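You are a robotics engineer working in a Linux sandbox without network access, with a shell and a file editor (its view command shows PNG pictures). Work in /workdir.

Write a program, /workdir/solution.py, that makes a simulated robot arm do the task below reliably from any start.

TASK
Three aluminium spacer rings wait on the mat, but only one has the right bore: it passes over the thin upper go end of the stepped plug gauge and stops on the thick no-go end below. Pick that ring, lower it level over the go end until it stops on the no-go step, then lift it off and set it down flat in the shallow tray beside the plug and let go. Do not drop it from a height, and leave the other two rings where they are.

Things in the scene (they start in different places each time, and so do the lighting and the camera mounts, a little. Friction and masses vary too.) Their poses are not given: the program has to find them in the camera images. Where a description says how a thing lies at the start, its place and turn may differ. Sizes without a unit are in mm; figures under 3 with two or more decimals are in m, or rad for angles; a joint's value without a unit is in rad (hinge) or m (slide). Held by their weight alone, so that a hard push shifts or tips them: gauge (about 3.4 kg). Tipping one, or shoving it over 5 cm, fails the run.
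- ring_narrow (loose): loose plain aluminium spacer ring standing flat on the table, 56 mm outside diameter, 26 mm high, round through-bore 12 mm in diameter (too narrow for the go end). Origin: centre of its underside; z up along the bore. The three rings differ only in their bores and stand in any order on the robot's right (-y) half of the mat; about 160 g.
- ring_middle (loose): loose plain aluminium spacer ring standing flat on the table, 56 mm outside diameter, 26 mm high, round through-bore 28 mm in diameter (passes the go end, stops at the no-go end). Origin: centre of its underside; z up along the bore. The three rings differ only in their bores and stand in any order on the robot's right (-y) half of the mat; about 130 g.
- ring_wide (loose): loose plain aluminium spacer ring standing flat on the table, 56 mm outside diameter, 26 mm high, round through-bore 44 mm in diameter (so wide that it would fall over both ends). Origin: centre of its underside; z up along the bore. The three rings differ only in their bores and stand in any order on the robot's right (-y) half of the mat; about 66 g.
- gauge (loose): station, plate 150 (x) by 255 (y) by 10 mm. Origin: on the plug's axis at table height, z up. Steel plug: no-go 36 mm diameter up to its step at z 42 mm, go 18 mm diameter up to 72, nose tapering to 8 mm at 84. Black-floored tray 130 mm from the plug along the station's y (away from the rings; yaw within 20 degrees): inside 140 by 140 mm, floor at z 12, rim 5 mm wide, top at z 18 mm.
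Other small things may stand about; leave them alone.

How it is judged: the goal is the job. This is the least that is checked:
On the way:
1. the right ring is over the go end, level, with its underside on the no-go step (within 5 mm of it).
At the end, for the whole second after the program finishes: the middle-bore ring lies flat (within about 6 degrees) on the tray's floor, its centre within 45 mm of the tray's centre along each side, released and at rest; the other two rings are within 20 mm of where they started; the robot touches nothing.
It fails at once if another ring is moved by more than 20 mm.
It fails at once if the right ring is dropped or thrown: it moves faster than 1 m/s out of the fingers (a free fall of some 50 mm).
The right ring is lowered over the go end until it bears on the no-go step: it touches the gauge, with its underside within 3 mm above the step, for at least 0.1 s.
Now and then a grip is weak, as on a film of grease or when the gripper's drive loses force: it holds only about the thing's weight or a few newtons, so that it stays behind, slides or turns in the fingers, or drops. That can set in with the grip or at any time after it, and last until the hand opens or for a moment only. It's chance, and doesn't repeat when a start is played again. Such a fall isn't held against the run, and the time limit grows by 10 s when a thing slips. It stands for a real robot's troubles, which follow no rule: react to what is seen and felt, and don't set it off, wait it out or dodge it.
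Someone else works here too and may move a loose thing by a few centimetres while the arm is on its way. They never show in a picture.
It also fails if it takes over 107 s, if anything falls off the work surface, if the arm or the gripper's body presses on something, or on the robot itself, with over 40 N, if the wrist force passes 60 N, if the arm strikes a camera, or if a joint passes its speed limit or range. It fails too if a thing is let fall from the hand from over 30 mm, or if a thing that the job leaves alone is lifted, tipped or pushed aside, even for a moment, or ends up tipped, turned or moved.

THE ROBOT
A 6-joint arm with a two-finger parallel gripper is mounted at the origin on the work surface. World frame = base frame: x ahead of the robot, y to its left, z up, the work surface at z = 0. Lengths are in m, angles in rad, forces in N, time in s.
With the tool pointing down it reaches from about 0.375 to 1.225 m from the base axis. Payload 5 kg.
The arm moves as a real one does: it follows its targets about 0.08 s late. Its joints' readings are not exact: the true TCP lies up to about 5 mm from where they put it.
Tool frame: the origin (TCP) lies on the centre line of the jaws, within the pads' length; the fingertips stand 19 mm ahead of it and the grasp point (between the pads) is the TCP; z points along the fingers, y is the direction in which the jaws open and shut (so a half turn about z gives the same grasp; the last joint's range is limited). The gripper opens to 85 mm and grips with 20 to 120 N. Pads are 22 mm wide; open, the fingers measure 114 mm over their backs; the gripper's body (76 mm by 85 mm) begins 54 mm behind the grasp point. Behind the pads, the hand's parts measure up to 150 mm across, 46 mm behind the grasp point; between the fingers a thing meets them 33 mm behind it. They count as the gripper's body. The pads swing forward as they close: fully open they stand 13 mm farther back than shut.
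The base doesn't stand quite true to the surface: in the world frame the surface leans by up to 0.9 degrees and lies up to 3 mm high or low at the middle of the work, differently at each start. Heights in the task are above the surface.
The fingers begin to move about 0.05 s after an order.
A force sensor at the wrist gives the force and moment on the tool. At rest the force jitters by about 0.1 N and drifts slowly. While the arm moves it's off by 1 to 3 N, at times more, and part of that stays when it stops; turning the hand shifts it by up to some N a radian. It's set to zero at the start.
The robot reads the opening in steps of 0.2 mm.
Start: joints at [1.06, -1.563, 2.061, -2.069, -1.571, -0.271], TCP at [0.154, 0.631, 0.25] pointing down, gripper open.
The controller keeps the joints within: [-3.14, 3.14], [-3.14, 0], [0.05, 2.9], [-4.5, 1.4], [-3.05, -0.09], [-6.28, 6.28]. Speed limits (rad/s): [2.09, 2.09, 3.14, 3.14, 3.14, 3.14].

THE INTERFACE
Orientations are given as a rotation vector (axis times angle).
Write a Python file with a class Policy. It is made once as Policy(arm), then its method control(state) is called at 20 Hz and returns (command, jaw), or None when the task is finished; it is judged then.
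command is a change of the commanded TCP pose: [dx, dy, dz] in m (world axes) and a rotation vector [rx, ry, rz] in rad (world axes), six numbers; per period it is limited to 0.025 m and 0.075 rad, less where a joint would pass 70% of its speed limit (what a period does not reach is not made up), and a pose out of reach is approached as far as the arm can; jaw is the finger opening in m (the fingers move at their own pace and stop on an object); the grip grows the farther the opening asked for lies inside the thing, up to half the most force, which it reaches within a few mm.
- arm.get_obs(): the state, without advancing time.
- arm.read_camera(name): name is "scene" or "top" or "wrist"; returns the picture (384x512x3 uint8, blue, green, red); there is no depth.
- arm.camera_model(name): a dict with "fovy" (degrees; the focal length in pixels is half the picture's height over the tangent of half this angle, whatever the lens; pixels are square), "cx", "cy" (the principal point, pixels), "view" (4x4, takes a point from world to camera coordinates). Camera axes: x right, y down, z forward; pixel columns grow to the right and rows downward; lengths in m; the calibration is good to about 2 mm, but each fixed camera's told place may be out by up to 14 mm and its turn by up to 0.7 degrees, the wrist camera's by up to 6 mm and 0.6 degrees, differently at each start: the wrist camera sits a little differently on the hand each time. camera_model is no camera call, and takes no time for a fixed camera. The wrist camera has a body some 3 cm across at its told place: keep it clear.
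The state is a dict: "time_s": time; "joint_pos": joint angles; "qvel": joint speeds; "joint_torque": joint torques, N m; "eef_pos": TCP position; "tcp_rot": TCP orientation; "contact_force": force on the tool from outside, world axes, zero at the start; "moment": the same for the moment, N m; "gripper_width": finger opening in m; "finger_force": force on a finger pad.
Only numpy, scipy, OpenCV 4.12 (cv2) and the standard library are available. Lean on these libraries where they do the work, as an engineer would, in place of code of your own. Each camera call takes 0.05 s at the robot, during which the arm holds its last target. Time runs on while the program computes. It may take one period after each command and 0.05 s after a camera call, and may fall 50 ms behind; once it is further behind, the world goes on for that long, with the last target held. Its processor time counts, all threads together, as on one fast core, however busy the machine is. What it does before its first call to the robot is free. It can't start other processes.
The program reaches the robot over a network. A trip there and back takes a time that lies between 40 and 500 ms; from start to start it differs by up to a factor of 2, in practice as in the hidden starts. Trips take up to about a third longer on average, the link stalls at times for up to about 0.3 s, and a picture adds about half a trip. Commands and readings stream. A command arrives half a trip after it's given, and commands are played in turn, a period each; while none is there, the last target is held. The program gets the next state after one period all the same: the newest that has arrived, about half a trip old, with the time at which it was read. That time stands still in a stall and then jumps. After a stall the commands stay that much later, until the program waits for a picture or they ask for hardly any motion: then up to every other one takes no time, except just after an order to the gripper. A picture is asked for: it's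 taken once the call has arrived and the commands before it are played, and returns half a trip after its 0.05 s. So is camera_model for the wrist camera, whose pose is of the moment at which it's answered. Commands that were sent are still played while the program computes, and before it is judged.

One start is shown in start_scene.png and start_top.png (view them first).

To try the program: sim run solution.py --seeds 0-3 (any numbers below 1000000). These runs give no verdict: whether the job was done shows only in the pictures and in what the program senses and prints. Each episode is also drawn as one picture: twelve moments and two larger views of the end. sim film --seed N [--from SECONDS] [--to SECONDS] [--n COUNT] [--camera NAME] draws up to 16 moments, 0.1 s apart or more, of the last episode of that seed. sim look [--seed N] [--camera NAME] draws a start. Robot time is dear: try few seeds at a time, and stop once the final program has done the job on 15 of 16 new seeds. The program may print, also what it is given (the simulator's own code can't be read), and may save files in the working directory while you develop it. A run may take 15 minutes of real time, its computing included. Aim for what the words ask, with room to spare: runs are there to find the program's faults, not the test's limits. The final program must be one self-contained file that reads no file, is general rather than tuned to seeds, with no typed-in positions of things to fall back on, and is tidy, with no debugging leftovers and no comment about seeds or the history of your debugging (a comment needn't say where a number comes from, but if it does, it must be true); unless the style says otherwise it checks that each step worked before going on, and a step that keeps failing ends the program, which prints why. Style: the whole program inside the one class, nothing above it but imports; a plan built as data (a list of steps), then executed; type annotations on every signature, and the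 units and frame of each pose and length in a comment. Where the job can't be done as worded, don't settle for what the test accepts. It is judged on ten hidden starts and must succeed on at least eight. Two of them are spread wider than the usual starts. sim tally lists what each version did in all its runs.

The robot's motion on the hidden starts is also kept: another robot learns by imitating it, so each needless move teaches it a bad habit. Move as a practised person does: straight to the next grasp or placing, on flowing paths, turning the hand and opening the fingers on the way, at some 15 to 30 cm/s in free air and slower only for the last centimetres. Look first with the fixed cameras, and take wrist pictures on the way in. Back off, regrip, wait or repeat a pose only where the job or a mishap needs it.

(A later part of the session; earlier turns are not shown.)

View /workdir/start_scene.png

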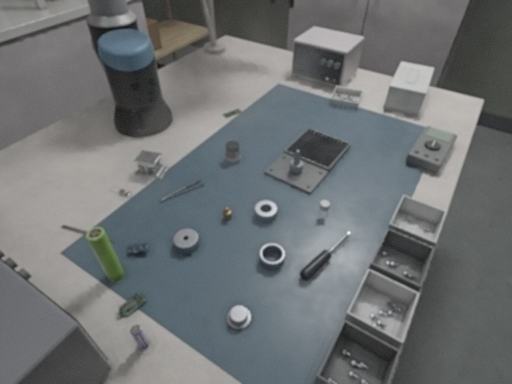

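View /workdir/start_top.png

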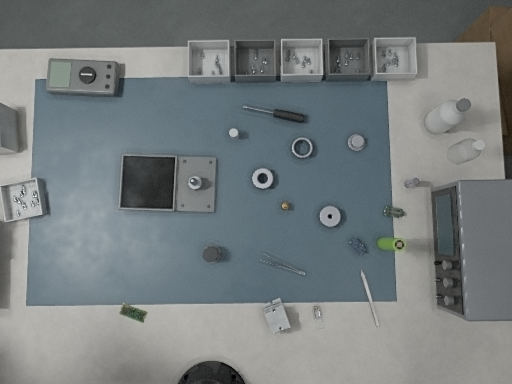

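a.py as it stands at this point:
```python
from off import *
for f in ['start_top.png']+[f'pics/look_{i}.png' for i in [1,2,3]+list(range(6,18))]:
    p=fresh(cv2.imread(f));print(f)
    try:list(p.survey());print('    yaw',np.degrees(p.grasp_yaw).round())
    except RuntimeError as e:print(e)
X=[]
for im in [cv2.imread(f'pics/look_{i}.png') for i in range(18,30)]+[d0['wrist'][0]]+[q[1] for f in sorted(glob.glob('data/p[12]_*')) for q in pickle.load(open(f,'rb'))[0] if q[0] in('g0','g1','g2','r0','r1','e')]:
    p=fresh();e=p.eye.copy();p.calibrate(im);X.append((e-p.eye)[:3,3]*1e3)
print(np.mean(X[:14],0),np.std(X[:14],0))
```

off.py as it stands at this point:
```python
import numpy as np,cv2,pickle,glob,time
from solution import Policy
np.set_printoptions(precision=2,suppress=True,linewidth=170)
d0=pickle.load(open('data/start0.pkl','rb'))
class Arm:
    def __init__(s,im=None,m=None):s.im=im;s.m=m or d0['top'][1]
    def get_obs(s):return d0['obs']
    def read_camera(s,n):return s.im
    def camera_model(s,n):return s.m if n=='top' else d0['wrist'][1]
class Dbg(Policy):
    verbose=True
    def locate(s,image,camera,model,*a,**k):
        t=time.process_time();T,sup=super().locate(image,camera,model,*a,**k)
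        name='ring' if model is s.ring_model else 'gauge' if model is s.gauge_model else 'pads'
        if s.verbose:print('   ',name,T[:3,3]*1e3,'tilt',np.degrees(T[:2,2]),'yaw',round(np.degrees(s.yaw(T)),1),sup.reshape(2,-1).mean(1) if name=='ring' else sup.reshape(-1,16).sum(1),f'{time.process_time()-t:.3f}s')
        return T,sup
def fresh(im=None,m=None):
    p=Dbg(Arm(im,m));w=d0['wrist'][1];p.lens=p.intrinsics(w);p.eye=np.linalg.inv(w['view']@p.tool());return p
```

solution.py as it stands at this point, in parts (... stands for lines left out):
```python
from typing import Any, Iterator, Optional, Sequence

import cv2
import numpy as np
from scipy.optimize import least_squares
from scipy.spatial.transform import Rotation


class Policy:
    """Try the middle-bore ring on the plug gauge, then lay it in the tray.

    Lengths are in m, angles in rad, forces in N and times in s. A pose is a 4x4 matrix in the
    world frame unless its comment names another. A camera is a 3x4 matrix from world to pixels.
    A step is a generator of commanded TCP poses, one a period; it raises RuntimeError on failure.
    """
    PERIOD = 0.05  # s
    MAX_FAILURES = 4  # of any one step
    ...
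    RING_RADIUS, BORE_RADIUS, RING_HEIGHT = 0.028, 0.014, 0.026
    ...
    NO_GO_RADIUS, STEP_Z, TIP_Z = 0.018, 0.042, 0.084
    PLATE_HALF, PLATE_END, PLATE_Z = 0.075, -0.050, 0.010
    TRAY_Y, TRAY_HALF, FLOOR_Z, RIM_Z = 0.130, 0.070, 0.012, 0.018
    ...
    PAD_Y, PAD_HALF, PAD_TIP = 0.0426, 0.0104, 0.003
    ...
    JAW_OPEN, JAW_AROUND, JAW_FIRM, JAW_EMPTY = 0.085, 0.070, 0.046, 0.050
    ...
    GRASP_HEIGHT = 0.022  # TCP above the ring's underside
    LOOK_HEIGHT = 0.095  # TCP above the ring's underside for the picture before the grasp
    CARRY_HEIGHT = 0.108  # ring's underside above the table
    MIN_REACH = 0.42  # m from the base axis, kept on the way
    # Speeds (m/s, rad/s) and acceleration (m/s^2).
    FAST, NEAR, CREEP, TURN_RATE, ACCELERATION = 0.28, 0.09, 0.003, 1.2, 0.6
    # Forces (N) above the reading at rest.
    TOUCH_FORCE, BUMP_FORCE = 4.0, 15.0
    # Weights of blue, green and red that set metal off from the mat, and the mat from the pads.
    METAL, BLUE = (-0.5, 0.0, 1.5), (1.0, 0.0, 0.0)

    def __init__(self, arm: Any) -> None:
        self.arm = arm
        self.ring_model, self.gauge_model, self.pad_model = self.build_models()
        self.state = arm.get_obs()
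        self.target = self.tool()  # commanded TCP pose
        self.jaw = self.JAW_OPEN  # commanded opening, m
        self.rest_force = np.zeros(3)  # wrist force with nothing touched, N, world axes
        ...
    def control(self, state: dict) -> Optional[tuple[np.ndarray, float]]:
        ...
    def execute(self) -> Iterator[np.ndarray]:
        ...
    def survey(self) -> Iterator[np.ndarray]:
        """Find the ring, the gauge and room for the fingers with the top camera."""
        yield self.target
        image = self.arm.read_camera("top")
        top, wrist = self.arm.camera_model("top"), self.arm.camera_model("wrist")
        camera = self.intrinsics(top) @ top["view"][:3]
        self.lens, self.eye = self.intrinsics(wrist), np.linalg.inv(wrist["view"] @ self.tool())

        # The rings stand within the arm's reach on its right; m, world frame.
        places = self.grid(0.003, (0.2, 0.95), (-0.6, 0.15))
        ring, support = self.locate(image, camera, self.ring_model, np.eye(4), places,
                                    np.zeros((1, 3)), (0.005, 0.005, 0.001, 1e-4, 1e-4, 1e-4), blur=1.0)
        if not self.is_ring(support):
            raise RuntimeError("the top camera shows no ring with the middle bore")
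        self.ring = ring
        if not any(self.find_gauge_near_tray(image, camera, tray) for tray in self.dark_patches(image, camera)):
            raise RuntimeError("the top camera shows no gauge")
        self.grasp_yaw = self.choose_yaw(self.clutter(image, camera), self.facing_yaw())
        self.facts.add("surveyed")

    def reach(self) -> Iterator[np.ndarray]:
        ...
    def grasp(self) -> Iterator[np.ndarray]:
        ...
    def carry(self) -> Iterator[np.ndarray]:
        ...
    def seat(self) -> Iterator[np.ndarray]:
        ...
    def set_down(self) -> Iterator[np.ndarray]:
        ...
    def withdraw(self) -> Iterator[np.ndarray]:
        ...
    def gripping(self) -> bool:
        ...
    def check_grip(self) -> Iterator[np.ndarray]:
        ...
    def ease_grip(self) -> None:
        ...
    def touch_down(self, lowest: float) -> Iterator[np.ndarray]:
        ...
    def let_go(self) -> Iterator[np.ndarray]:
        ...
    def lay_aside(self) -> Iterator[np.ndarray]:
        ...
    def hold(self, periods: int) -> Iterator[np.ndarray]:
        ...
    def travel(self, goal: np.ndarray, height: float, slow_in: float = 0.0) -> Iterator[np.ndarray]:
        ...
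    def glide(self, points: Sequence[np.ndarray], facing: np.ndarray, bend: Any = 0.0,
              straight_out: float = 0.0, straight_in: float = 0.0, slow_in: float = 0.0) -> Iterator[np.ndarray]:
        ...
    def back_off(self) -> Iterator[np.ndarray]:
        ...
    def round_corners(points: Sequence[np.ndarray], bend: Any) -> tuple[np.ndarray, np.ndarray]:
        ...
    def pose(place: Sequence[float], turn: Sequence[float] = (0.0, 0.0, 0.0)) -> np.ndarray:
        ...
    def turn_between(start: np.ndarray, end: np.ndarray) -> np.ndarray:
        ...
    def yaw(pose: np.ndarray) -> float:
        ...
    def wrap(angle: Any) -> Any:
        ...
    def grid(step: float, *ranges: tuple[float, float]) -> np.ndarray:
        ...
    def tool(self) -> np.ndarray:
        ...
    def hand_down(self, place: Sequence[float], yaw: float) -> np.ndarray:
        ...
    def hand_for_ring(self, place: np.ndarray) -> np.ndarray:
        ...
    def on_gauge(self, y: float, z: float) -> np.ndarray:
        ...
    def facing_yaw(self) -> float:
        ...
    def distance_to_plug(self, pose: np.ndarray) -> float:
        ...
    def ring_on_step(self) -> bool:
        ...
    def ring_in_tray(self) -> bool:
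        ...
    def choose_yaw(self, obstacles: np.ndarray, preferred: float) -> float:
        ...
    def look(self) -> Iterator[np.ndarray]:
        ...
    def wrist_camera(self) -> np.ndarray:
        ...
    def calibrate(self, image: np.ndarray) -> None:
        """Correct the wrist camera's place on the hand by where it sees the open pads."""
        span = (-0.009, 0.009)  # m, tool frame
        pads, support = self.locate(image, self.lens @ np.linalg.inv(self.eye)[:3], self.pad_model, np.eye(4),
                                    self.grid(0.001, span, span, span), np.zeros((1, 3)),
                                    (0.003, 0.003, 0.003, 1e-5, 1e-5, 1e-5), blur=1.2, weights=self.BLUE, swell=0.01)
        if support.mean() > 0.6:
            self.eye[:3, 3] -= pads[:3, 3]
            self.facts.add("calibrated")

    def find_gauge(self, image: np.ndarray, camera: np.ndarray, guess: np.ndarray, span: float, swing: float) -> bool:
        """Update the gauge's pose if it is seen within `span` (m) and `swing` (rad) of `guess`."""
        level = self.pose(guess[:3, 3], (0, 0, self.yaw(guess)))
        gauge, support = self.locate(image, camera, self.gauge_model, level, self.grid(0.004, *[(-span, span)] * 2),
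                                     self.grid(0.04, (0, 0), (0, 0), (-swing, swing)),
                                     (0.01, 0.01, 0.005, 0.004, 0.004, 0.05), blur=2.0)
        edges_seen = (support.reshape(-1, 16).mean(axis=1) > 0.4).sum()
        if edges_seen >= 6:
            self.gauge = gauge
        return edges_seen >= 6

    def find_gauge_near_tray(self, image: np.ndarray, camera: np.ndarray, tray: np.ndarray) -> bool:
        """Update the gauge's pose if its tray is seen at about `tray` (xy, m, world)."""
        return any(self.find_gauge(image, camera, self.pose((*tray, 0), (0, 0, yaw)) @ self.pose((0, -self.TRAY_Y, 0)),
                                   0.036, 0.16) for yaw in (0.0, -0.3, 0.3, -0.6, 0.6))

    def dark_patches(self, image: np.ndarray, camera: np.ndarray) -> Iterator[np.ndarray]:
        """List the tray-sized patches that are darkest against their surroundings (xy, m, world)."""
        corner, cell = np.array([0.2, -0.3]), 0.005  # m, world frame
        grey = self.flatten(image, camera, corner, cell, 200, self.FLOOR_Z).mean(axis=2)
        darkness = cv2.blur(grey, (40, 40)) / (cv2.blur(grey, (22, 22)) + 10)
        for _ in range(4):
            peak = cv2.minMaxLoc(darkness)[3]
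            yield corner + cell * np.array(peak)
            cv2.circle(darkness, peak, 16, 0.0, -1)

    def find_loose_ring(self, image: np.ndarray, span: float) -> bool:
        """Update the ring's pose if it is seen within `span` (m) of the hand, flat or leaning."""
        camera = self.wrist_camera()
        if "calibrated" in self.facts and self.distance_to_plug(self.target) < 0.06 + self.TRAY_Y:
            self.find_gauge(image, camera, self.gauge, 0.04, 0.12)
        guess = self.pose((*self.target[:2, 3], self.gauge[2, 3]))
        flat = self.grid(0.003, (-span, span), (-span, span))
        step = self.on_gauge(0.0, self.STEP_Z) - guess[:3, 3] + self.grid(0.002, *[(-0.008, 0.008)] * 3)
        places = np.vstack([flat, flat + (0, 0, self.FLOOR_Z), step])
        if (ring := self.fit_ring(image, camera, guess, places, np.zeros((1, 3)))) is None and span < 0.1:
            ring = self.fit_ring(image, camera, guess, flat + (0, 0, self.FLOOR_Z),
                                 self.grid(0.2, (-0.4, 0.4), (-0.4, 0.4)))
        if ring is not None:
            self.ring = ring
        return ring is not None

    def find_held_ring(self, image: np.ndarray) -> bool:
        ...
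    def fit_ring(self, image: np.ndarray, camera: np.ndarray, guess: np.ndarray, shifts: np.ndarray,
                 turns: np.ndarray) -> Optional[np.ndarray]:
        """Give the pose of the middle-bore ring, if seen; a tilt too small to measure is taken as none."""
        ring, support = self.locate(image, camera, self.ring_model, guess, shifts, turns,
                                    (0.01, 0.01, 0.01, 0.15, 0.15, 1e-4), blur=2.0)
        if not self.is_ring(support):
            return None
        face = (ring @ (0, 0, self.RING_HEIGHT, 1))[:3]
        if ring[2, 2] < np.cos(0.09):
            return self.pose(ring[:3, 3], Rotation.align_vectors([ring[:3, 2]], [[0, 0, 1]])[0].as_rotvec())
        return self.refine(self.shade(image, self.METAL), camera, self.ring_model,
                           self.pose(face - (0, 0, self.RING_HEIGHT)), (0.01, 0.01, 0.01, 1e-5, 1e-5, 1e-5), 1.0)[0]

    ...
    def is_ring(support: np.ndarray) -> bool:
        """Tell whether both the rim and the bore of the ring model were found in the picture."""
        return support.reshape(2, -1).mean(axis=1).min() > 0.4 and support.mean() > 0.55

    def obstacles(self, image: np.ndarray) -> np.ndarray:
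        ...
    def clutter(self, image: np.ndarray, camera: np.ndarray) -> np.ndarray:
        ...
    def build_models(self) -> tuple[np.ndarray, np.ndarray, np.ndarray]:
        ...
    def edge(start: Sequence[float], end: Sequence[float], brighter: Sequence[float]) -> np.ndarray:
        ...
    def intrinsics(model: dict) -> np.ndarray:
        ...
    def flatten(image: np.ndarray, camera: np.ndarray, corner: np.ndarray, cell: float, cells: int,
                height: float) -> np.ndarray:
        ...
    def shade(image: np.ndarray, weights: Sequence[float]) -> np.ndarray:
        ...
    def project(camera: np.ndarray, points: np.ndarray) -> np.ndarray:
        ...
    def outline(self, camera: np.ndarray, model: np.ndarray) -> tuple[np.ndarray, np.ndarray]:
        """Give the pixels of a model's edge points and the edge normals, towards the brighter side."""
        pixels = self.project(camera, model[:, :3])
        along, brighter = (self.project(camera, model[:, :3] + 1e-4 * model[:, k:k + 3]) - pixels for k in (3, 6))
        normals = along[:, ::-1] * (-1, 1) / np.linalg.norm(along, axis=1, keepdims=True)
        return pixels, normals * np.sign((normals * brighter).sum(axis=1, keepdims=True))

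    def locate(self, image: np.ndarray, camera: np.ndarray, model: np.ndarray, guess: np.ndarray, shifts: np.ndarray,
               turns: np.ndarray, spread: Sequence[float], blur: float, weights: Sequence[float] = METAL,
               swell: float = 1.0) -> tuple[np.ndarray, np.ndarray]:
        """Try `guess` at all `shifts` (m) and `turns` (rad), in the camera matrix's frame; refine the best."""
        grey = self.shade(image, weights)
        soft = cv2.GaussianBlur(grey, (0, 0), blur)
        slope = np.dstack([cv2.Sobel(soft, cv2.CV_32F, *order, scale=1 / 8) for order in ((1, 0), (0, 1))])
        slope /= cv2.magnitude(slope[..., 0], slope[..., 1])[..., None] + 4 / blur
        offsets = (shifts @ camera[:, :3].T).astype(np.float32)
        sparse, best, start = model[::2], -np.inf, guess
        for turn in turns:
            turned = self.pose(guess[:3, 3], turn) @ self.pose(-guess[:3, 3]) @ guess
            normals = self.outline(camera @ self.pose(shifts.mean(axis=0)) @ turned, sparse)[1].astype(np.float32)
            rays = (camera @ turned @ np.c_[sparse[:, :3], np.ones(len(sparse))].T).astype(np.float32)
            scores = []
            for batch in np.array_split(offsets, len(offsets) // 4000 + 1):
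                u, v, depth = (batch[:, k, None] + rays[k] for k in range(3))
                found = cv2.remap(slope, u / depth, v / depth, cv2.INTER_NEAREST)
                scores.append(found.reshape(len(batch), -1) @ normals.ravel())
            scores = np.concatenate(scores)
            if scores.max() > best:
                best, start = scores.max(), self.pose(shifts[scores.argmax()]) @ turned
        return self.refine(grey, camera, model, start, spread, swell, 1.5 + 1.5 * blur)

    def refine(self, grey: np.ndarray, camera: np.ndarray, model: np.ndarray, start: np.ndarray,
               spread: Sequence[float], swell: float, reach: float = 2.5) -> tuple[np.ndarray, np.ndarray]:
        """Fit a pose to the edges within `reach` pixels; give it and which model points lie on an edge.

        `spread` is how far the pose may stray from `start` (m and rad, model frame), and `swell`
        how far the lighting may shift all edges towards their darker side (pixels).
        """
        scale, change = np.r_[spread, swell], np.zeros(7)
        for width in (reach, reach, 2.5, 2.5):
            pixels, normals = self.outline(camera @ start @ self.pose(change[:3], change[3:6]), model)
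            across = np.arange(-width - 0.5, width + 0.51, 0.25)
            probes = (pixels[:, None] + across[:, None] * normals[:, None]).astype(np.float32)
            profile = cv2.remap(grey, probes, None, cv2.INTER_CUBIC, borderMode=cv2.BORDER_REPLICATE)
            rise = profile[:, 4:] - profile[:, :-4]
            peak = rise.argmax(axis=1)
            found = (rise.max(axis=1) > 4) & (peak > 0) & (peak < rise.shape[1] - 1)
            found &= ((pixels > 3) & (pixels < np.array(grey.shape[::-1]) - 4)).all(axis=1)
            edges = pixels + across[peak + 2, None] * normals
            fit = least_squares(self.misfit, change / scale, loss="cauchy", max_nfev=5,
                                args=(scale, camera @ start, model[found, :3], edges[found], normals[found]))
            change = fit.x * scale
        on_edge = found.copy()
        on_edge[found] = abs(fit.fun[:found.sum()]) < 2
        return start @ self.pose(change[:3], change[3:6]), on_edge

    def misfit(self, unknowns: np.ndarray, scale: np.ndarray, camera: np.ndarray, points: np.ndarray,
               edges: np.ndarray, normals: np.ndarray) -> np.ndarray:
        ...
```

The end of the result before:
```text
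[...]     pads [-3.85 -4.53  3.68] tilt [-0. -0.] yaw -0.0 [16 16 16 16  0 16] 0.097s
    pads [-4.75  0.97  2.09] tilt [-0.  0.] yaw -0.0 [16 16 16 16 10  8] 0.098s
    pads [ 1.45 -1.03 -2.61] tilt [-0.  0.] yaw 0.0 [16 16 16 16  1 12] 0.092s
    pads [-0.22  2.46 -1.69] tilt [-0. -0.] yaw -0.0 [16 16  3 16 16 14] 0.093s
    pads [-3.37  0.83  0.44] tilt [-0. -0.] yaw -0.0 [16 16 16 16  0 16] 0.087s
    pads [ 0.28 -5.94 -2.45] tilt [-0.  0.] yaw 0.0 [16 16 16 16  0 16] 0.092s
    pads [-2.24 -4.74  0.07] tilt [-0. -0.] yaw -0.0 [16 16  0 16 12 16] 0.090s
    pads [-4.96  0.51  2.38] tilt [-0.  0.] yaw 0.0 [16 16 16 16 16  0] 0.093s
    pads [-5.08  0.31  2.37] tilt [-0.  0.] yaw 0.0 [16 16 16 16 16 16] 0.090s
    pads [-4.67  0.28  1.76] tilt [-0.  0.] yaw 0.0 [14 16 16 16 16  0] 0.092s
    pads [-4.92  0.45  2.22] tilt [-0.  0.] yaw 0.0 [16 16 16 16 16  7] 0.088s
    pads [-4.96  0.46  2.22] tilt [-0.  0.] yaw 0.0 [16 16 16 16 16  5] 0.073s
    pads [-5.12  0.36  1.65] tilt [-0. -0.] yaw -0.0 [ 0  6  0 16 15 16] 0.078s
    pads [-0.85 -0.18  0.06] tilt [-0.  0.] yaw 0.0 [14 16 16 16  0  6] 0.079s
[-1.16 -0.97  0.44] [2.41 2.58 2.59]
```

```bash
cd /workdir; python3 - <<'E'
s=open('solution.py').read()
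s=s.replace("corner, cell = np.array([0.2, -0.3]), 0.005","corner, cell = np.array([0.2, -0.25]), 0.005").replace("corner, cell, 200, self.FLOOR_Z","corner, cell, 156, self.FLOOR_Z")
s=s.replace("""            raise RuntimeError("the top camera shows no gauge")
""","""            raise RuntimeError("the top camera shows no gauge")
        # From this far, heights are not measured well: slide the gauge along its line of sight onto the table.
        sight = self.gauge[:3, 3] - np.linalg.inv(top["view"])[:3, 3]
        self.gauge = self.pose(self.gauge[:3, 3] - sight * self.gauge[2, 3] / sight[2], (0, 0, self.yaw(self.gauge)))
""")
open('solution.py','w').write(s)
E
cat > a.py <<'E'
from off import *
Dbg.verbose=False
for f in ['start_top.png']+[f'pics/look_{i}.png' for i in [1,2,3]+list(range(6,18))]:
    p=fresh(cv2.imread(f));m=p.arm.m;print([c for c in p.dark_patches(p.arm.im,p.intrinsics(m)@m['view'][:3])][:2],end=' ')
    list(p.survey());print(p.on_gauge(.13,0))
Dbg.verbose=True
pics=pickle.load(open(glob.glob('data/p1_*')[0],'rb'))[0]
p=fresh();p.gauge=p.pose((.524,.164,0),(0,0,-.31));p.calibrate(pics[4][1])
for n,im,o in pics[1:]:
    p.state=o;p.target=p.tool();print(n)
    if n in('r0','r1','r2','e'):
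        print(p.find_loose_ring(im,.09),p.ring[:3,3]*1e3,p.ring_in_tray(),np.degrees(p.choose_yaw(p.obstacles(im),np.pi/2)))
    if n[0]=='h':
        print(p.find_held_ring(im),p.held[:3,3]*1e3)
    if n[0] in'hg': print(p.find_gauge(im,p.wrist_camera(),p.pose((.524,.164,0),(0,0,-.31)),.064,.24))
    if n[0] in'g': print(p.find_loose_ring(im,.09))
E
OMP_NUM_THREADS=1 python3 a.py
```

```text
[array([0.55, 0.18]), array([0.85, 0.32])] [0.56 0.19 0.  ]
[array([0.55, 0.36]), array([0.97, 0.21])] [0.55 0.36 0.  ]
[array([0.56, 0.32]), array([0.81, 0.33])] [0.56 0.3  0.  ]
[array([0.6 , 0.13]), array([ 0.98, -0.15])] [0.59 0.14 0.  ]
[array([0.57, 0.2 ]), array([0.98, 0.1 ])] [0.57 0.2  0.  ]
[array([0.58, 0.21]), array([ 0.98, -0.09])] [0.59 0.22 0.  ]
[array([0.62, 0.14]), array([0.98, 0.14])] [0.61 0.15 0.  ]
[array([0.6, 0.3]), array([ 0.97, -0.15])] [0.59 0.29 0.  ]
[array([0.4 , 0.35]), array([ 0.98, -0.13])] [0.39 0.33 0.  ]
[array([0.98, 0.21]), array([0.57, 0.14])] [0.57 0.13 0.  ]
[array([0.7 , 0.26]), array([ 0.94, -0.1 ])] [0.69 0.25 0.  ]
[array([0.98, 0.11]), array([0.59, 0.22])] [0.59 0.22 0.  ]
[array([0.64, 0.2 ]), array([ 0.89, -0.12])] [0.63 0.19 0.  ]
[array([0.68, 0.36]), array([ 0.9, -0.1])] [0.68 0.37 0.  ]
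[array([ 0.98, -0.11]), array([0.58, 0.37])] [ 0.95 -0.12  0.  ]
[array([0.7 , 0.22]), array([ 0.98, -0.14])] [0.69 0.21 0.  ]
    pads [-4.92  0.45  2.22] tilt [-0.  0.] yaw 0.0 [16 16 16 16 16  7] 0.101s
g0
    gauge [513.13 155.65   4.44] tilt [-0.21 -0.57] yaw -16.7 [16 16 10 16 10 16 16 15  0 15  0] 0.114s
True
    gauge [513.12 155.63   4.31] tilt [-0.2  -0.63] yaw -16.7 [16 16 10 16 10 16 16 15  0 15  0] 0.078s
    ring [507.56 145.3   35.38] tilt [5.03 1.71] yaw -0.1 [0.15 0.47] 0.092s
    ring [496.21 141.09  34.8 ] tilt [37.46  9.43] yaw -8.6 [0.42 0.6 ] 0.267s
False
g1
    gauge [512.2  154.65   5.29] tilt [-0.35 -0.44] yaw -16.8 [16 16 16 16 16 16 16 14 14 12 13] 0.124s
True
    gauge [512.18 154.66   5.29] tilt [-0.29 -0.46] yaw -16.8 [16 16 16 15 16 16 16 14 14 13 13] 0.087s
    ring [522.28 139.46  11.06] tilt [-20.74   3.44] yaw 0.7 [0.45 0.42] 0.092s
    ring [492.88 161.03  28.31] tilt [ 19.2  -24.07] yaw 3.7 [0.42 0.12] 0.289s
False
g2
    gauge [511.81 156.59   4.96] tilt [-0.39 -0.8 ] yaw -16.6 [16 16 16 16 16 16 16 16 16 16 16] 0.130s
True
    gauge [511.77 156.62   4.99] tilt [-0.4  -0.78] yaw -16.6 [16 16 16 16 16 16 16 16 16 16 16] 0.094s
    ring [502.13 156.06  43.64] tilt [ 16.05 -14.29] yaw 2.2 [0.17 0.5 ] 0.088s
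    ring [624.04 111.68  31.05] tilt [-37.67 -24.12] yaw -16.3 [0.23 0.4 ] 0.290s
False
r0
    ring [ 575.14 -160.69   -0.49] tilt [1.09 0.31] yaw -0.0 [1.   0.97] 0.099s
True [ 575.6  -160.47   -0.44] False 90.0
r1
    ring [ 576.13 -160.43   -7.09] tilt [0.11 0.76] yaw -0.0 [0.95 0.97] 0.095s
True [ 576.12 -159.93   -6.63] False 90.0
r2
    ring [ 575.76 -158.3    -1.12] tilt [-0.7  0.8] yaw 0.0 [0.8  0.72] 0.072s
True [ 575.39 -157.47   -0.31] False 90.0
r3
h0
    ring [ 576.24 -156.97  108.44] tilt [0.48 0.46] yaw 90.0 [0.7  0.88] 0.063s
True [ 7.39  0.21 21.68]
    gauge [460. 100.   0.] tilt [0. 0.] yaw -31.5 [0 0 0 0 0 0 0 0 0 0 0] 0.058s
False
h1
    ring [524.5  114.83 101.49] tilt [-0.91  1.95] yaw 90.1 [0.72 0.78] 0.093s
True [ 7.02  0.15 21.99]
    gauge [512.92 158.21   3.99] tilt [-0.11 -0.47] yaw -16.8 [ 9 16  0 16  0 16 14  8  0  8  0] 0.117s
True
h2
    ring [524.23 140.33 101.97] tilt [-0.26  1.19] yaw 90.0 [0.75 0.68] 0.090s
True [ 6.84  0.27 22.36]
    gauge [513.07 158.82   4.32] tilt [-0.33 -0.82] yaw -16.6 [13 16  5 16  6 16 11 11  0 11  0] 0.108s
True
h3
    ring [523.78 170.3  101.96] tilt [0.93 1.83] yaw 90.0 [0.72 0.75] 0.092s
True [ 6.87  0.34 22.44]
    gauge [512.97 158.75   4.63] tilt [-0.54 -1.02] yaw -16.5 [ 5 16 10 16 10 16  9 15  0 15  0] 0.094s
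True
h4
    ring [563.81 295.28 101.31] tilt [1.76 0.93] yaw 90.0 [0.82 0.8 ] 0.052s
True [ 7.74  0.65 23.49]
    gauge [510.21 161.42  -5.39] tilt [0.13 0.09] yaw -16.6 [ 4  1 16  1 16  1  1  2 16  3 16] 0.059s
False
h5
    ring [564.88 295.31  18.9 ] tilt [0.   0.84] yaw 90.0 [0.93 0.72] 0.053s
True [ 7.77  0.22 22.58]
    gauge [516.37 155.55   1.77] tilt [ 0.04 -0.04] yaw -16.8 [ 0  0  0  1 10  3  0  8 16  8 16] 0.083s
False
e
    gauge [514.39 147.2    2.69] tilt [-0.35 -0.27] yaw -16.9 [ 1  0  0 12 15 11  0 16  0 14 15] 0.070s
    ring [565.3  295.27  24.54] tilt [-0.48  0.05] yaw 0.0 [1. 1.] 0.066s
True [565.03 295.34  24.83] False 75.0
```

```bash
cd /workdir; python3 - <<'E'
s=open('solution.py').read()
def rep(a,b):
    global s
    assert s.count(a)==1,(s.count(a),a)
    s=s.replace(a,b)
def between(a,b,new):
    global s
    i=s.index(a);j=s.index(b,i);s=s[:i]+new+s[j:]
between("        ring, support = self.locate(image, camera, self.ring_model, np.eye(4), places,","        if not self.is_ring(support):",
"""        grey = self.shade(image, self.METAL)
        ring = self.scan(grey, camera, self.ring_model, np.eye(4), places, self.UNTURNED, blur=1.0)
        ring, support = self.refine(grey, camera, self.ring_model, ring, (0.005, 0.005, 0.001, 1e-5, 1e-5, 1e-5))
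""")
rep("""    METAL, BLUE = (-0.5, 0.0, 1.5), (1.0, 0.0, 0.0)
""","""    METAL, BLUE = (-0.5, 0.0, 1.5), (1.0, 0.0, 0.0)
    UNTURNED = np.zeros((1, 3))  # a list of one rotation vector, rad
""")
between("        span = (-0.009, 0.009)","        if support.mean() > 0.6:",
"""        grey, camera = self.shade(image, self.BLUE), self.lens @ np.linalg.inv(self.eye)[:3]
        shifts = self.grid(0.001, *[(-0.009, 0.009)] * 3)  # m, tool frame
        pads = self.scan(grey, camera, self.pad_model, np.eye(4), shifts, self.UNTURNED, blur=1.2)
        pads, support = self.refine(grey, camera, self.pad_model, pads, (0.003,) * 3 + (1e-5,) * 3, swell=0.01)
""")
between("    def find_gauge(self","    def dark_patches",
'''    def find_gauge(self, image: np.ndarray, camera: np.ndarray, guess: np.ndarray, span: float, swing: float,
                   edges: int = 6) -> bool:
        """Update the gauge's pose if enough of its `edges` show within `span` (m) and `swing` (rad) of `guess`."""
        grey, gauge = self.shade(image, self.METAL), self.pose(guess[:3, 3], (0, 0, self.yaw(guess)))
        gauge = self.scan(grey, camera, self.gauge_model, gauge, self.grid(0.004, *[(-span, span)] * 2),
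                          self.grid(0.04, (0, 0), (0, 0), (-swing, swing)), blur=2.5)
        gauge = self.scan(grey, camera, self.gauge_model, gauge, self.grid(0.002, *[(-0.012, 0.012)] * 3),
                          self.grid(0.02, (0, 0), (0, 0), (-0.04, 0.04)), blur=1.2)
        gauge, support = self.refine(grey, camera, self.gauge_model, gauge, (0.01, 0.01, 0.005, 0.004, 0.004, 0.05))
        seen = (support.reshape(-1, 16).mean(axis=1) > 0.4).sum() >= edges
        if seen:
            self.gauge = gauge
        return seen

    def find_gauge_near_tray(self, image: np.ndarray, camera: np.ndarray, tray: np.ndarray) -> bool:
        """Update the gauge's pose if nearly all of it is seen with its tray at about `tray` (xy, m, world)."""
        return any(self.find_gauge(image, camera, self.pose((*tray, 0), (0, 0, yaw)) @ self.pose((0, -self.TRAY_Y, 0)),
                                   0.044, 0.24, edges=9) for yaw in (0.0, -0.45, 0.45))

''')
rep("        darkness = cv2.blur(grey, (40, 40)) / (cv2.blur(grey, (22, 22)) + 10)\n",
"        around = cv2.morphologyEx(grey, cv2.MORPH_CLOSE, np.ones((33, 33), np.uint8))\n        darkness = cv2.blur(1 - grey / (around + 1), (24, 24), borderType=cv2.BORDER_CONSTANT)\n")
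rep("""        ring, support = self.locate(image, camera, self.ring_model, guess, shifts, turns,
                                    (0.01, 0.01, 0.01, 0.15, 0.15, 1e-4), blur=2.0)
""","""        grey = self.shade(image, self.METAL)
        ring = self.scan(grey, camera, self.ring_model, guess, shifts, turns, blur=2.0)
        ring, support = self.refine(grey, camera, self.ring_model, ring, (0.01, 0.01, 0.01, 0.15, 0.15, 1e-5))
""")
rep("""        return self.refine(self.shade(image, self.METAL), camera, self.ring_model,
                           self.pose(face - (0, 0, self.RING_HEIGHT)), (0.01, 0.01, 0.01, 1e-5, 1e-5, 1e-5), 1.0)[0]
""","""        level = self.pose(face - (0, 0, self.RING_HEIGHT))
        return self.refine(grey, camera, self.ring_model, level, (0.01,) * 3 + (1e-5,) * 3)[0]
""")
rep("return support.reshape(2, -1).mean(axis=1).min() > 0.4 and support.mean() > 0.55","return support.reshape(2, -1).mean(axis=1).min() > 0.45 and support.mean() > 0.58")
rep("places, np.zeros((1, 3)))) is None","places, self.UNTURNED)) is None")
between("    def locate(self","        soft = cv2",
'''    def scan(self, grey: np.ndarray, camera: np.ndarray, model: np.ndarray, guess: np.ndarray, shifts: np.ndarray,
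             turns: np.ndarray, blur: float) -> np.ndarray:
        """Try the pose `guess` at all `shifts` (m) and `turns` (rad); give the one that best meets the edges."""
''')
rep("        return self.refine(grey, camera, model, start, spread, swell, 1.5 + 1.5 * blur)\n","        return start\n")
rep("""spread: Sequence[float], swell: float, reach: float = 2.5) ->""","""spread: Sequence[float], swell: float = 1.0) ->""")
rep("Fit a pose to the edges within `reach` pixels; give","Fit a pose to the edges near `start`; give")
rep("for width in (reach, reach, 2.5, 2.5):","for width in (4.0, 3.0, 2.5):  # pixels")
open('solution.py','w').write(s)

o=open('off.py').read()
o=o.replace("def locate(s,image,camera,model,*a,**k):","def refine(s,image,camera,model,*a,**k):").replace("super().locate","super().refine")
open('off.py','w').write(o)
E
cat > wrap.txt <<'E'

import pickle,time,os
np.set_printoptions(precision=1,suppress=True,linewidth=170)
class Spy:
    def __init__(s,arm,p):s.a=arm;s.p=p
    def get_obs(s):return s.a.get_obs()
    def camera_model(s,n):
        m=s.a.camera_model(n);s.p.models[n]=m;return m
    def read_camera(s,n):
        im=s.a.read_camera(n);s.p.pics.append((n,im,s.a.get_obs(),s.p.eye.copy(),s.p.gauge.copy(),s.p.ring.copy(),set(s.p.facts)));return im
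class Policy(Base):
    def __init__(s,arm):
        s.pics=[];s.log=[];s.models={};s.tag=None;s.cur=''
        super().__init__(Spy(arm,s))
        s.plan=[(n,s.traced(n,a),f) for n,a,f in s.plan]
    def traced(s,n,a):
        def run():
            s.cur=n;s.t0=s.state['time_s']
            print(f"[{s.state['time_s']:.2f}] {n} tcp",s.target[:3,3]*1e3,'yaw',round(np.degrees(s.yaw(s.target))),f"w {s.state['gripper_width']*1e3:.1f} f {s.state['finger_force']:.1f}")
            if s.tag is None and 'surveyed' in s.facts:s.tag=f'{s.ring[0,3]*1e3:.0f}_{-s.ring[1,3]*1e3:.0f}';print('TAG',s.tag)
            yield from a()
        return run
    def refine(s,image,camera,model,*a,**k):
        T,sup=super().refine(image,camera,model,*a,**k)
        name='ring' if model is s.ring_model else 'gauge' if model is s.gauge_model else 'pads'
        if name!='ring' or a[1][3]>1e-3 or s.cur[0]=='s':print('     ',name,T[:3,3]*1e3,'tilt',np.degrees(T[:2,2]),'yaw',round(np.degrees(s.yaw(T))),(sup.reshape(2,-1).mean(1)*100).astype(int) if name=='ring' else sup.reshape(-1,16).sum(1))
        return T,sup
    def find_held_ring(s,im):
        h=s.held[:3,3]*1e3;r=super().find_held_ring(im);print('      held',h,'->',s.held[:3,3]*1e3,r);return r
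    def touch_down(s,lo):
        t=s.state['time_s'];z=s.target[2,3];r=yield from super().touch_down(lo)
        print(f"      touch {r} {(s.state['eef_pos'][2]-z)*1e3:.1f} mm below start, {s.state['time_s']-t:.2f}s F",s.state['contact_force']-s.rest_force,f"f {s.state['finger_force']:.1f}");return r
    def control(s,st):
        c=super().control(st);s.log.append((st,s.target.copy(),s.jaw,s.cur))
        c=s.inject(c)
        if c is None or len(s.log)%40==0 and s.tag:s.dump()
        return c
    def inject(s,c):return c
    def dump(s):
        with open(f'data/r_{s.tag}.pkl','wb') as f:pickle.dump((s.pics,s.log,s.models),f)
E
cat > mk.sh <<'E'
sed 's/^class Policy:/class Base:/' solution.py > dev.py; cat wrap.txt $1 >> dev.py
E
OMP_NUM_THREADS=1 python3 a.py | grep -v "ring \[" && sh mk.sh && sim run dev.py --seeds 4-5
```

```text
[array([0.56, 0.18]), array([ 0.91, -0.1 ])] [0.56 0.19 0.  ]
[array([0.55, 0.37]), array([ 0.91, -0.1 ])] [0.55 0.36 0.  ]
[array([0.56, 0.31]), array([ 0.89, -0.12])] [0.56 0.3  0.  ]
[array([0.58, 0.14]), array([ 0.9 , -0.14])] [0.59 0.14 0.  ]
[array([0.57, 0.2 ]), array([ 0.91, -0.12])] [0.57 0.2  0.  ]
[array([0.58, 0.22]), array([ 0.92, -0.1 ])] [0.59 0.22 0.  ]
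[array([0.61, 0.16]), array([ 0.92, -0.11])] [0.61 0.15 0.  ]
[array([0.59, 0.3 ]), array([ 0.89, -0.14])] [0.59 0.29 0.  ]
[array([0.39, 0.34]), array([ 0.92, -0.12])] [ 0.39  0.33 -0.  ]
[array([0.57, 0.14]), array([ 0.91, -0.09])] [0.57 0.13 0.  ]
[array([0.69, 0.26]), array([ 0.91, -0.12])] [0.69 0.25 0.  ]
[array([0.59, 0.22]), array([ 0.91, -0.12])] [0.59 0.22 0.  ]
[array([0.63, 0.19]), array([ 0.9 , -0.12])] [0.63 0.18 0.  ]
[array([0.69, 0.37]), array([ 0.9 , -0.11])] [0.68 0.37 0.  ]
[array([0.57, 0.38]), array([ 0.92, -0.12])] [0.57 0.37 0.  ]
[array([0.7 , 0.22]), array([ 0.9 , -0.15])] [0.69 0.21 0.  ]
    pads [-4.92  0.45  2.2 ] tilt [-0.  0.] yaw 0.0 [15 16 16 16 16  7] 0.022s
g0
    gauge [513.14 155.63   4.39] tilt [-0.19 -0.56] yaw -16.7 [16 16 10 16 10 16 16 15  0 15  0] 0.022s
True
    gauge [513.14 155.65   4.42] tilt [-0.22 -0.63] yaw -16.7 [16 16 10 16 10 16 16 15  0 15  0] 0.022s
False
g1
    gauge [512.21 154.65   5.37] tilt [-0.32 -0.44] yaw -16.8 [16 16 16 16 16 16 16 14 14 13 13] 0.024s
True
    gauge [512.21 154.68   5.28] tilt [-0.36 -0.45] yaw -16.8 [16 16 16 16 16 16 16 14 14 13 13] 0.022s
False
g2
    gauge [511.8  156.62   5.01] tilt [-0.4  -0.77] yaw -16.6 [16 16 16 16 16 16 16 16 16 16 16] 0.022s
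True
    gauge [511.79 156.61   5.02] tilt [-0.37 -0.78] yaw -16.6 [16 16 16 16 16 16 16 16 16 16 16] 0.022s
False
r0
True [ 575.59 -160.56   -0.57] False 90.0
r1
True [ 576.15 -159.99   -6.84] False 90.0
r2
True [ 575.4  -157.62   -0.6 ] False 90.0
r3
h0
True [ 7.27  0.22 21.85]
    gauge [448.  88. -12.] tilt [0. 0.] yaw -33.8 [0 0 0 0 0 0 0 0 0 0 0] 0.007s
False
h1
True [ 6.99  0.15 22.07]
    gauge [512.93 158.16   3.93] tilt [-0.1  -0.48] yaw -16.8 [ 9 16  0 16  0 16 14  8  0  8  0] 0.022s
True
h2
True [ 6.83  0.23 22.34]
    gauge [513.16 158.79   4.23] tilt [-0.26 -0.71] yaw -16.7 [13 16  0 16  4 16 10 11  0 11  0] 0.023s
True
h3
True [ 6.84  0.28 22.44]
    gauge [512.95 158.71   4.76] tilt [-0.55 -0.99] yaw -16.5 [ 5 16 10 16 10 16  7 15  0 15  0] 0.022s
True
h4
True [ 7.79  0.59 23.51]
    gauge [512.44 160.99   5.99] tilt [-0.33 -0.66] yaw -16.8 [ 5  0 16  5 16  5  4  8 16  8 16] 0.023s
True
h5
True [ 7.69  0.25 22.65]
    gauge [511.02 157.5    7.37] tilt [-0.41 -0.44] yaw -16.9 [ 0  0 16  4 16  1  0  8 16  6 16] 0.023s
False
e
    gauge [511.18 157.22  13.3 ] tilt [-0.57 -0.49] yaw -16.9 [ 4  4 16 12 16 10  1 16 16 12 16] 0.023s
True [565.02 295.32  24.69] True 110.0
seed 4: ran (21.56 s, 0.32 s of it while the program computed)
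  peaks (forces smoothed over 0.04 s; joint_speed as a share of its limit): {'wrist_N': 31.38, 'joint_speed': 0.33}
  printed:
    [0.00] survey the bench tcp [154.4 631.4 250.3] yaw 76 w 85.3 f 0.0
          ring [477.6 -36.5  -0.3] tilt [0. 0.] yaw 0 [100 100]
          gauge [528.4  73.6 -16.5] tilt [0. 0.] yaw -17 [16 16 16 16 16 16 16 16 16 16 16]
    [0.00] reach for the ring tcp [154.4 631.4 250.3] yaw 76 w 85.3 f 0.0
    TAG 478_37
          pads [ 0.6 -0.4  6.6] tilt [-0. -0.] yaw 0 [16 16 16 16  0 16]
          gauge [535.   70.7   4. ] tilt [0. 0.] yaw -17 [16 10  0  0  0  0 10  0  0  0  0]
          ring [486.1 -38.9   4.4] tilt [1.8 0.4] yaw 0 [ 90 100]
    [4.97] grasp the ring tcp [474.  -48.   94.7] yaw 73 w 84.9 f 0.0
    [6.38] carry it to the station tcp [486.8 -38.7  26.4] yaw 73 w 54.3 f 60.0
    7.1 s: could not carry it to the station: the ring slipped out of the fingers
    [7.08] reach for the ring tcp [491.5 -26.1 118.4] yaw 73 w 47.1 f 0.0
          gauge [534.8  70.9   4. ] tilt [0. 0.] yaw -17 [16 10  0  0  0  0 10  0  0  0  0]
          ring [486.1 -38.5   4.2] tilt [2.2 0.5] yaw 0 [ 92 100]
    [8.24] grasp the ring tcp [483.  -50.1  95. ] yaw 73 w 69.9 f 0.0
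    [9.59] carry it to the station tcp [487.  -38.4  26. ] yaw 73 w 53.8 f 52.5
          gauge [535.   70.5   4.9] tilt [ 0.1 -0.2] yaw -17 [ 6 16  8 16  8 16 16  8  0  8  0]
          ring [519.9  49.  107.6] tilt [0.2 0.1] yaw 73 [67 62]
          held [ 0.  0. 22.] -> [-0.7  0.4 22.2] True
    [11.43] seat it on the no-go step tcp [519.9  49.9 130. ] yaw 73 w 53.4 f 63.0
          touch True -4.1 mm below start, 2.05s F [-9.2  1.  20.8] f 17.6
    [14.66] set it down in the tray tcp [534.8  71.2  66.7] yaw 73 w 54.3 f 17.6
          touch True -3.6 mm below start, 1.97s F [-10.1  -2.7  20.6] f 17.4
    [18.73] withdraw and check tcp [572.1 195.8  36.4] yaw 73 w 60.2 f 0.0
          gauge [535.4  70.8   7. ] tilt [0.1 0.2] yaw -17 [ 1  2 13 13 13 12  5 12 16 12 16]
          ring [572.3 195.6  16.6] tilt [0.8 0.8] yaw 0 [ 95 100]
    20.1 s: the ring is gauged and lies in the tray.
seed 5: ran (19.73 s, 0.18 s of it while the program computed)
  peaks (forces smoothed over 0.04 s; joint_speed as a share of its limit): {'wrist_N': 31.98, 'joint_speed': 0.33}
  printed:
    [0.00] survey the bench tcp [154.4 631.4 250.3] yaw 76 w 85.3 f 0.0
          ring [ 551.8 -327.8   -0.4] tilt [ 0. -0.] yaw 0 [100 100]
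          gauge [563.3  65.5  -8. ] tilt [ 0.  -0.2] yaw -9 [16 16 16 16 16 16 16 16 16 16 16]
    [0.00] reach for the ring tcp [154.4 631.4 250.3] yaw 76 w 85.3 f 0.0
    TAG 552_328
          pads [3.6 0.9 4.2] tilt [-0.  0.] yaw 0 [16 16 16 16 16  9]
          ring [ 558.4 -331.3   -3.5] tilt [0.  1.6] yaw 0 [97 97]
    [6.05] grasp the ring tcp [ 549.9 -339.6   94.6] yaw 81 w 84.9 f 0.0
    [7.56] carry it to the station tcp [ 558.3 -330.2   19.9] yaw 71 w 54.9 f 61.2
          gauge [563.7  65.6   3.6] tilt [-0.1 -0.6] yaw -9 [ 7 16  9 16  9 16 16  6  0  2  0]
          ring [556.2  42.2 107.1] tilt [-1.5  2.2] yaw 71 [70 62]
          held [ 0. -0. 22.] -> [ 0.9  0.2 20.5] True
    [10.49] seat it on the no-go step tcp [554.8  43.4 130. ] yaw 71 w 54.7 f 63.4
          touch True -2.0 mm below start, 1.48s F [-10.2   0.5  18.7] f 34.2
    [13.07] set it down in the tray tcp [563.1  64.4  65.7] yaw 71 w 55.7 f 34.2
          touch True -2.5 mm below start, 1.67s F [-11.8  -2.4  20.8] f 34.2
    [16.86] withdraw and check tcp [583.4 193.1  37.7] yaw 71 w 60.4 f 0.0
          gauge [562.5  65.8   6.7] tilt [-0.1 -0.3] yaw -9 [ 0  1 11 13 11 10  5 12 16 13 16]
          ring [584.7 193.3  17.5] tilt [-1. -1.] yaw 0 [100 100]
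    18.3 s: the ring is gauged and lies in the tray.
seed 4 drawn, picture: /workdir/pics/film_7_4.png
seed 5 drawn, picture: /workdir/pics/film_7_5.png
2 run
```

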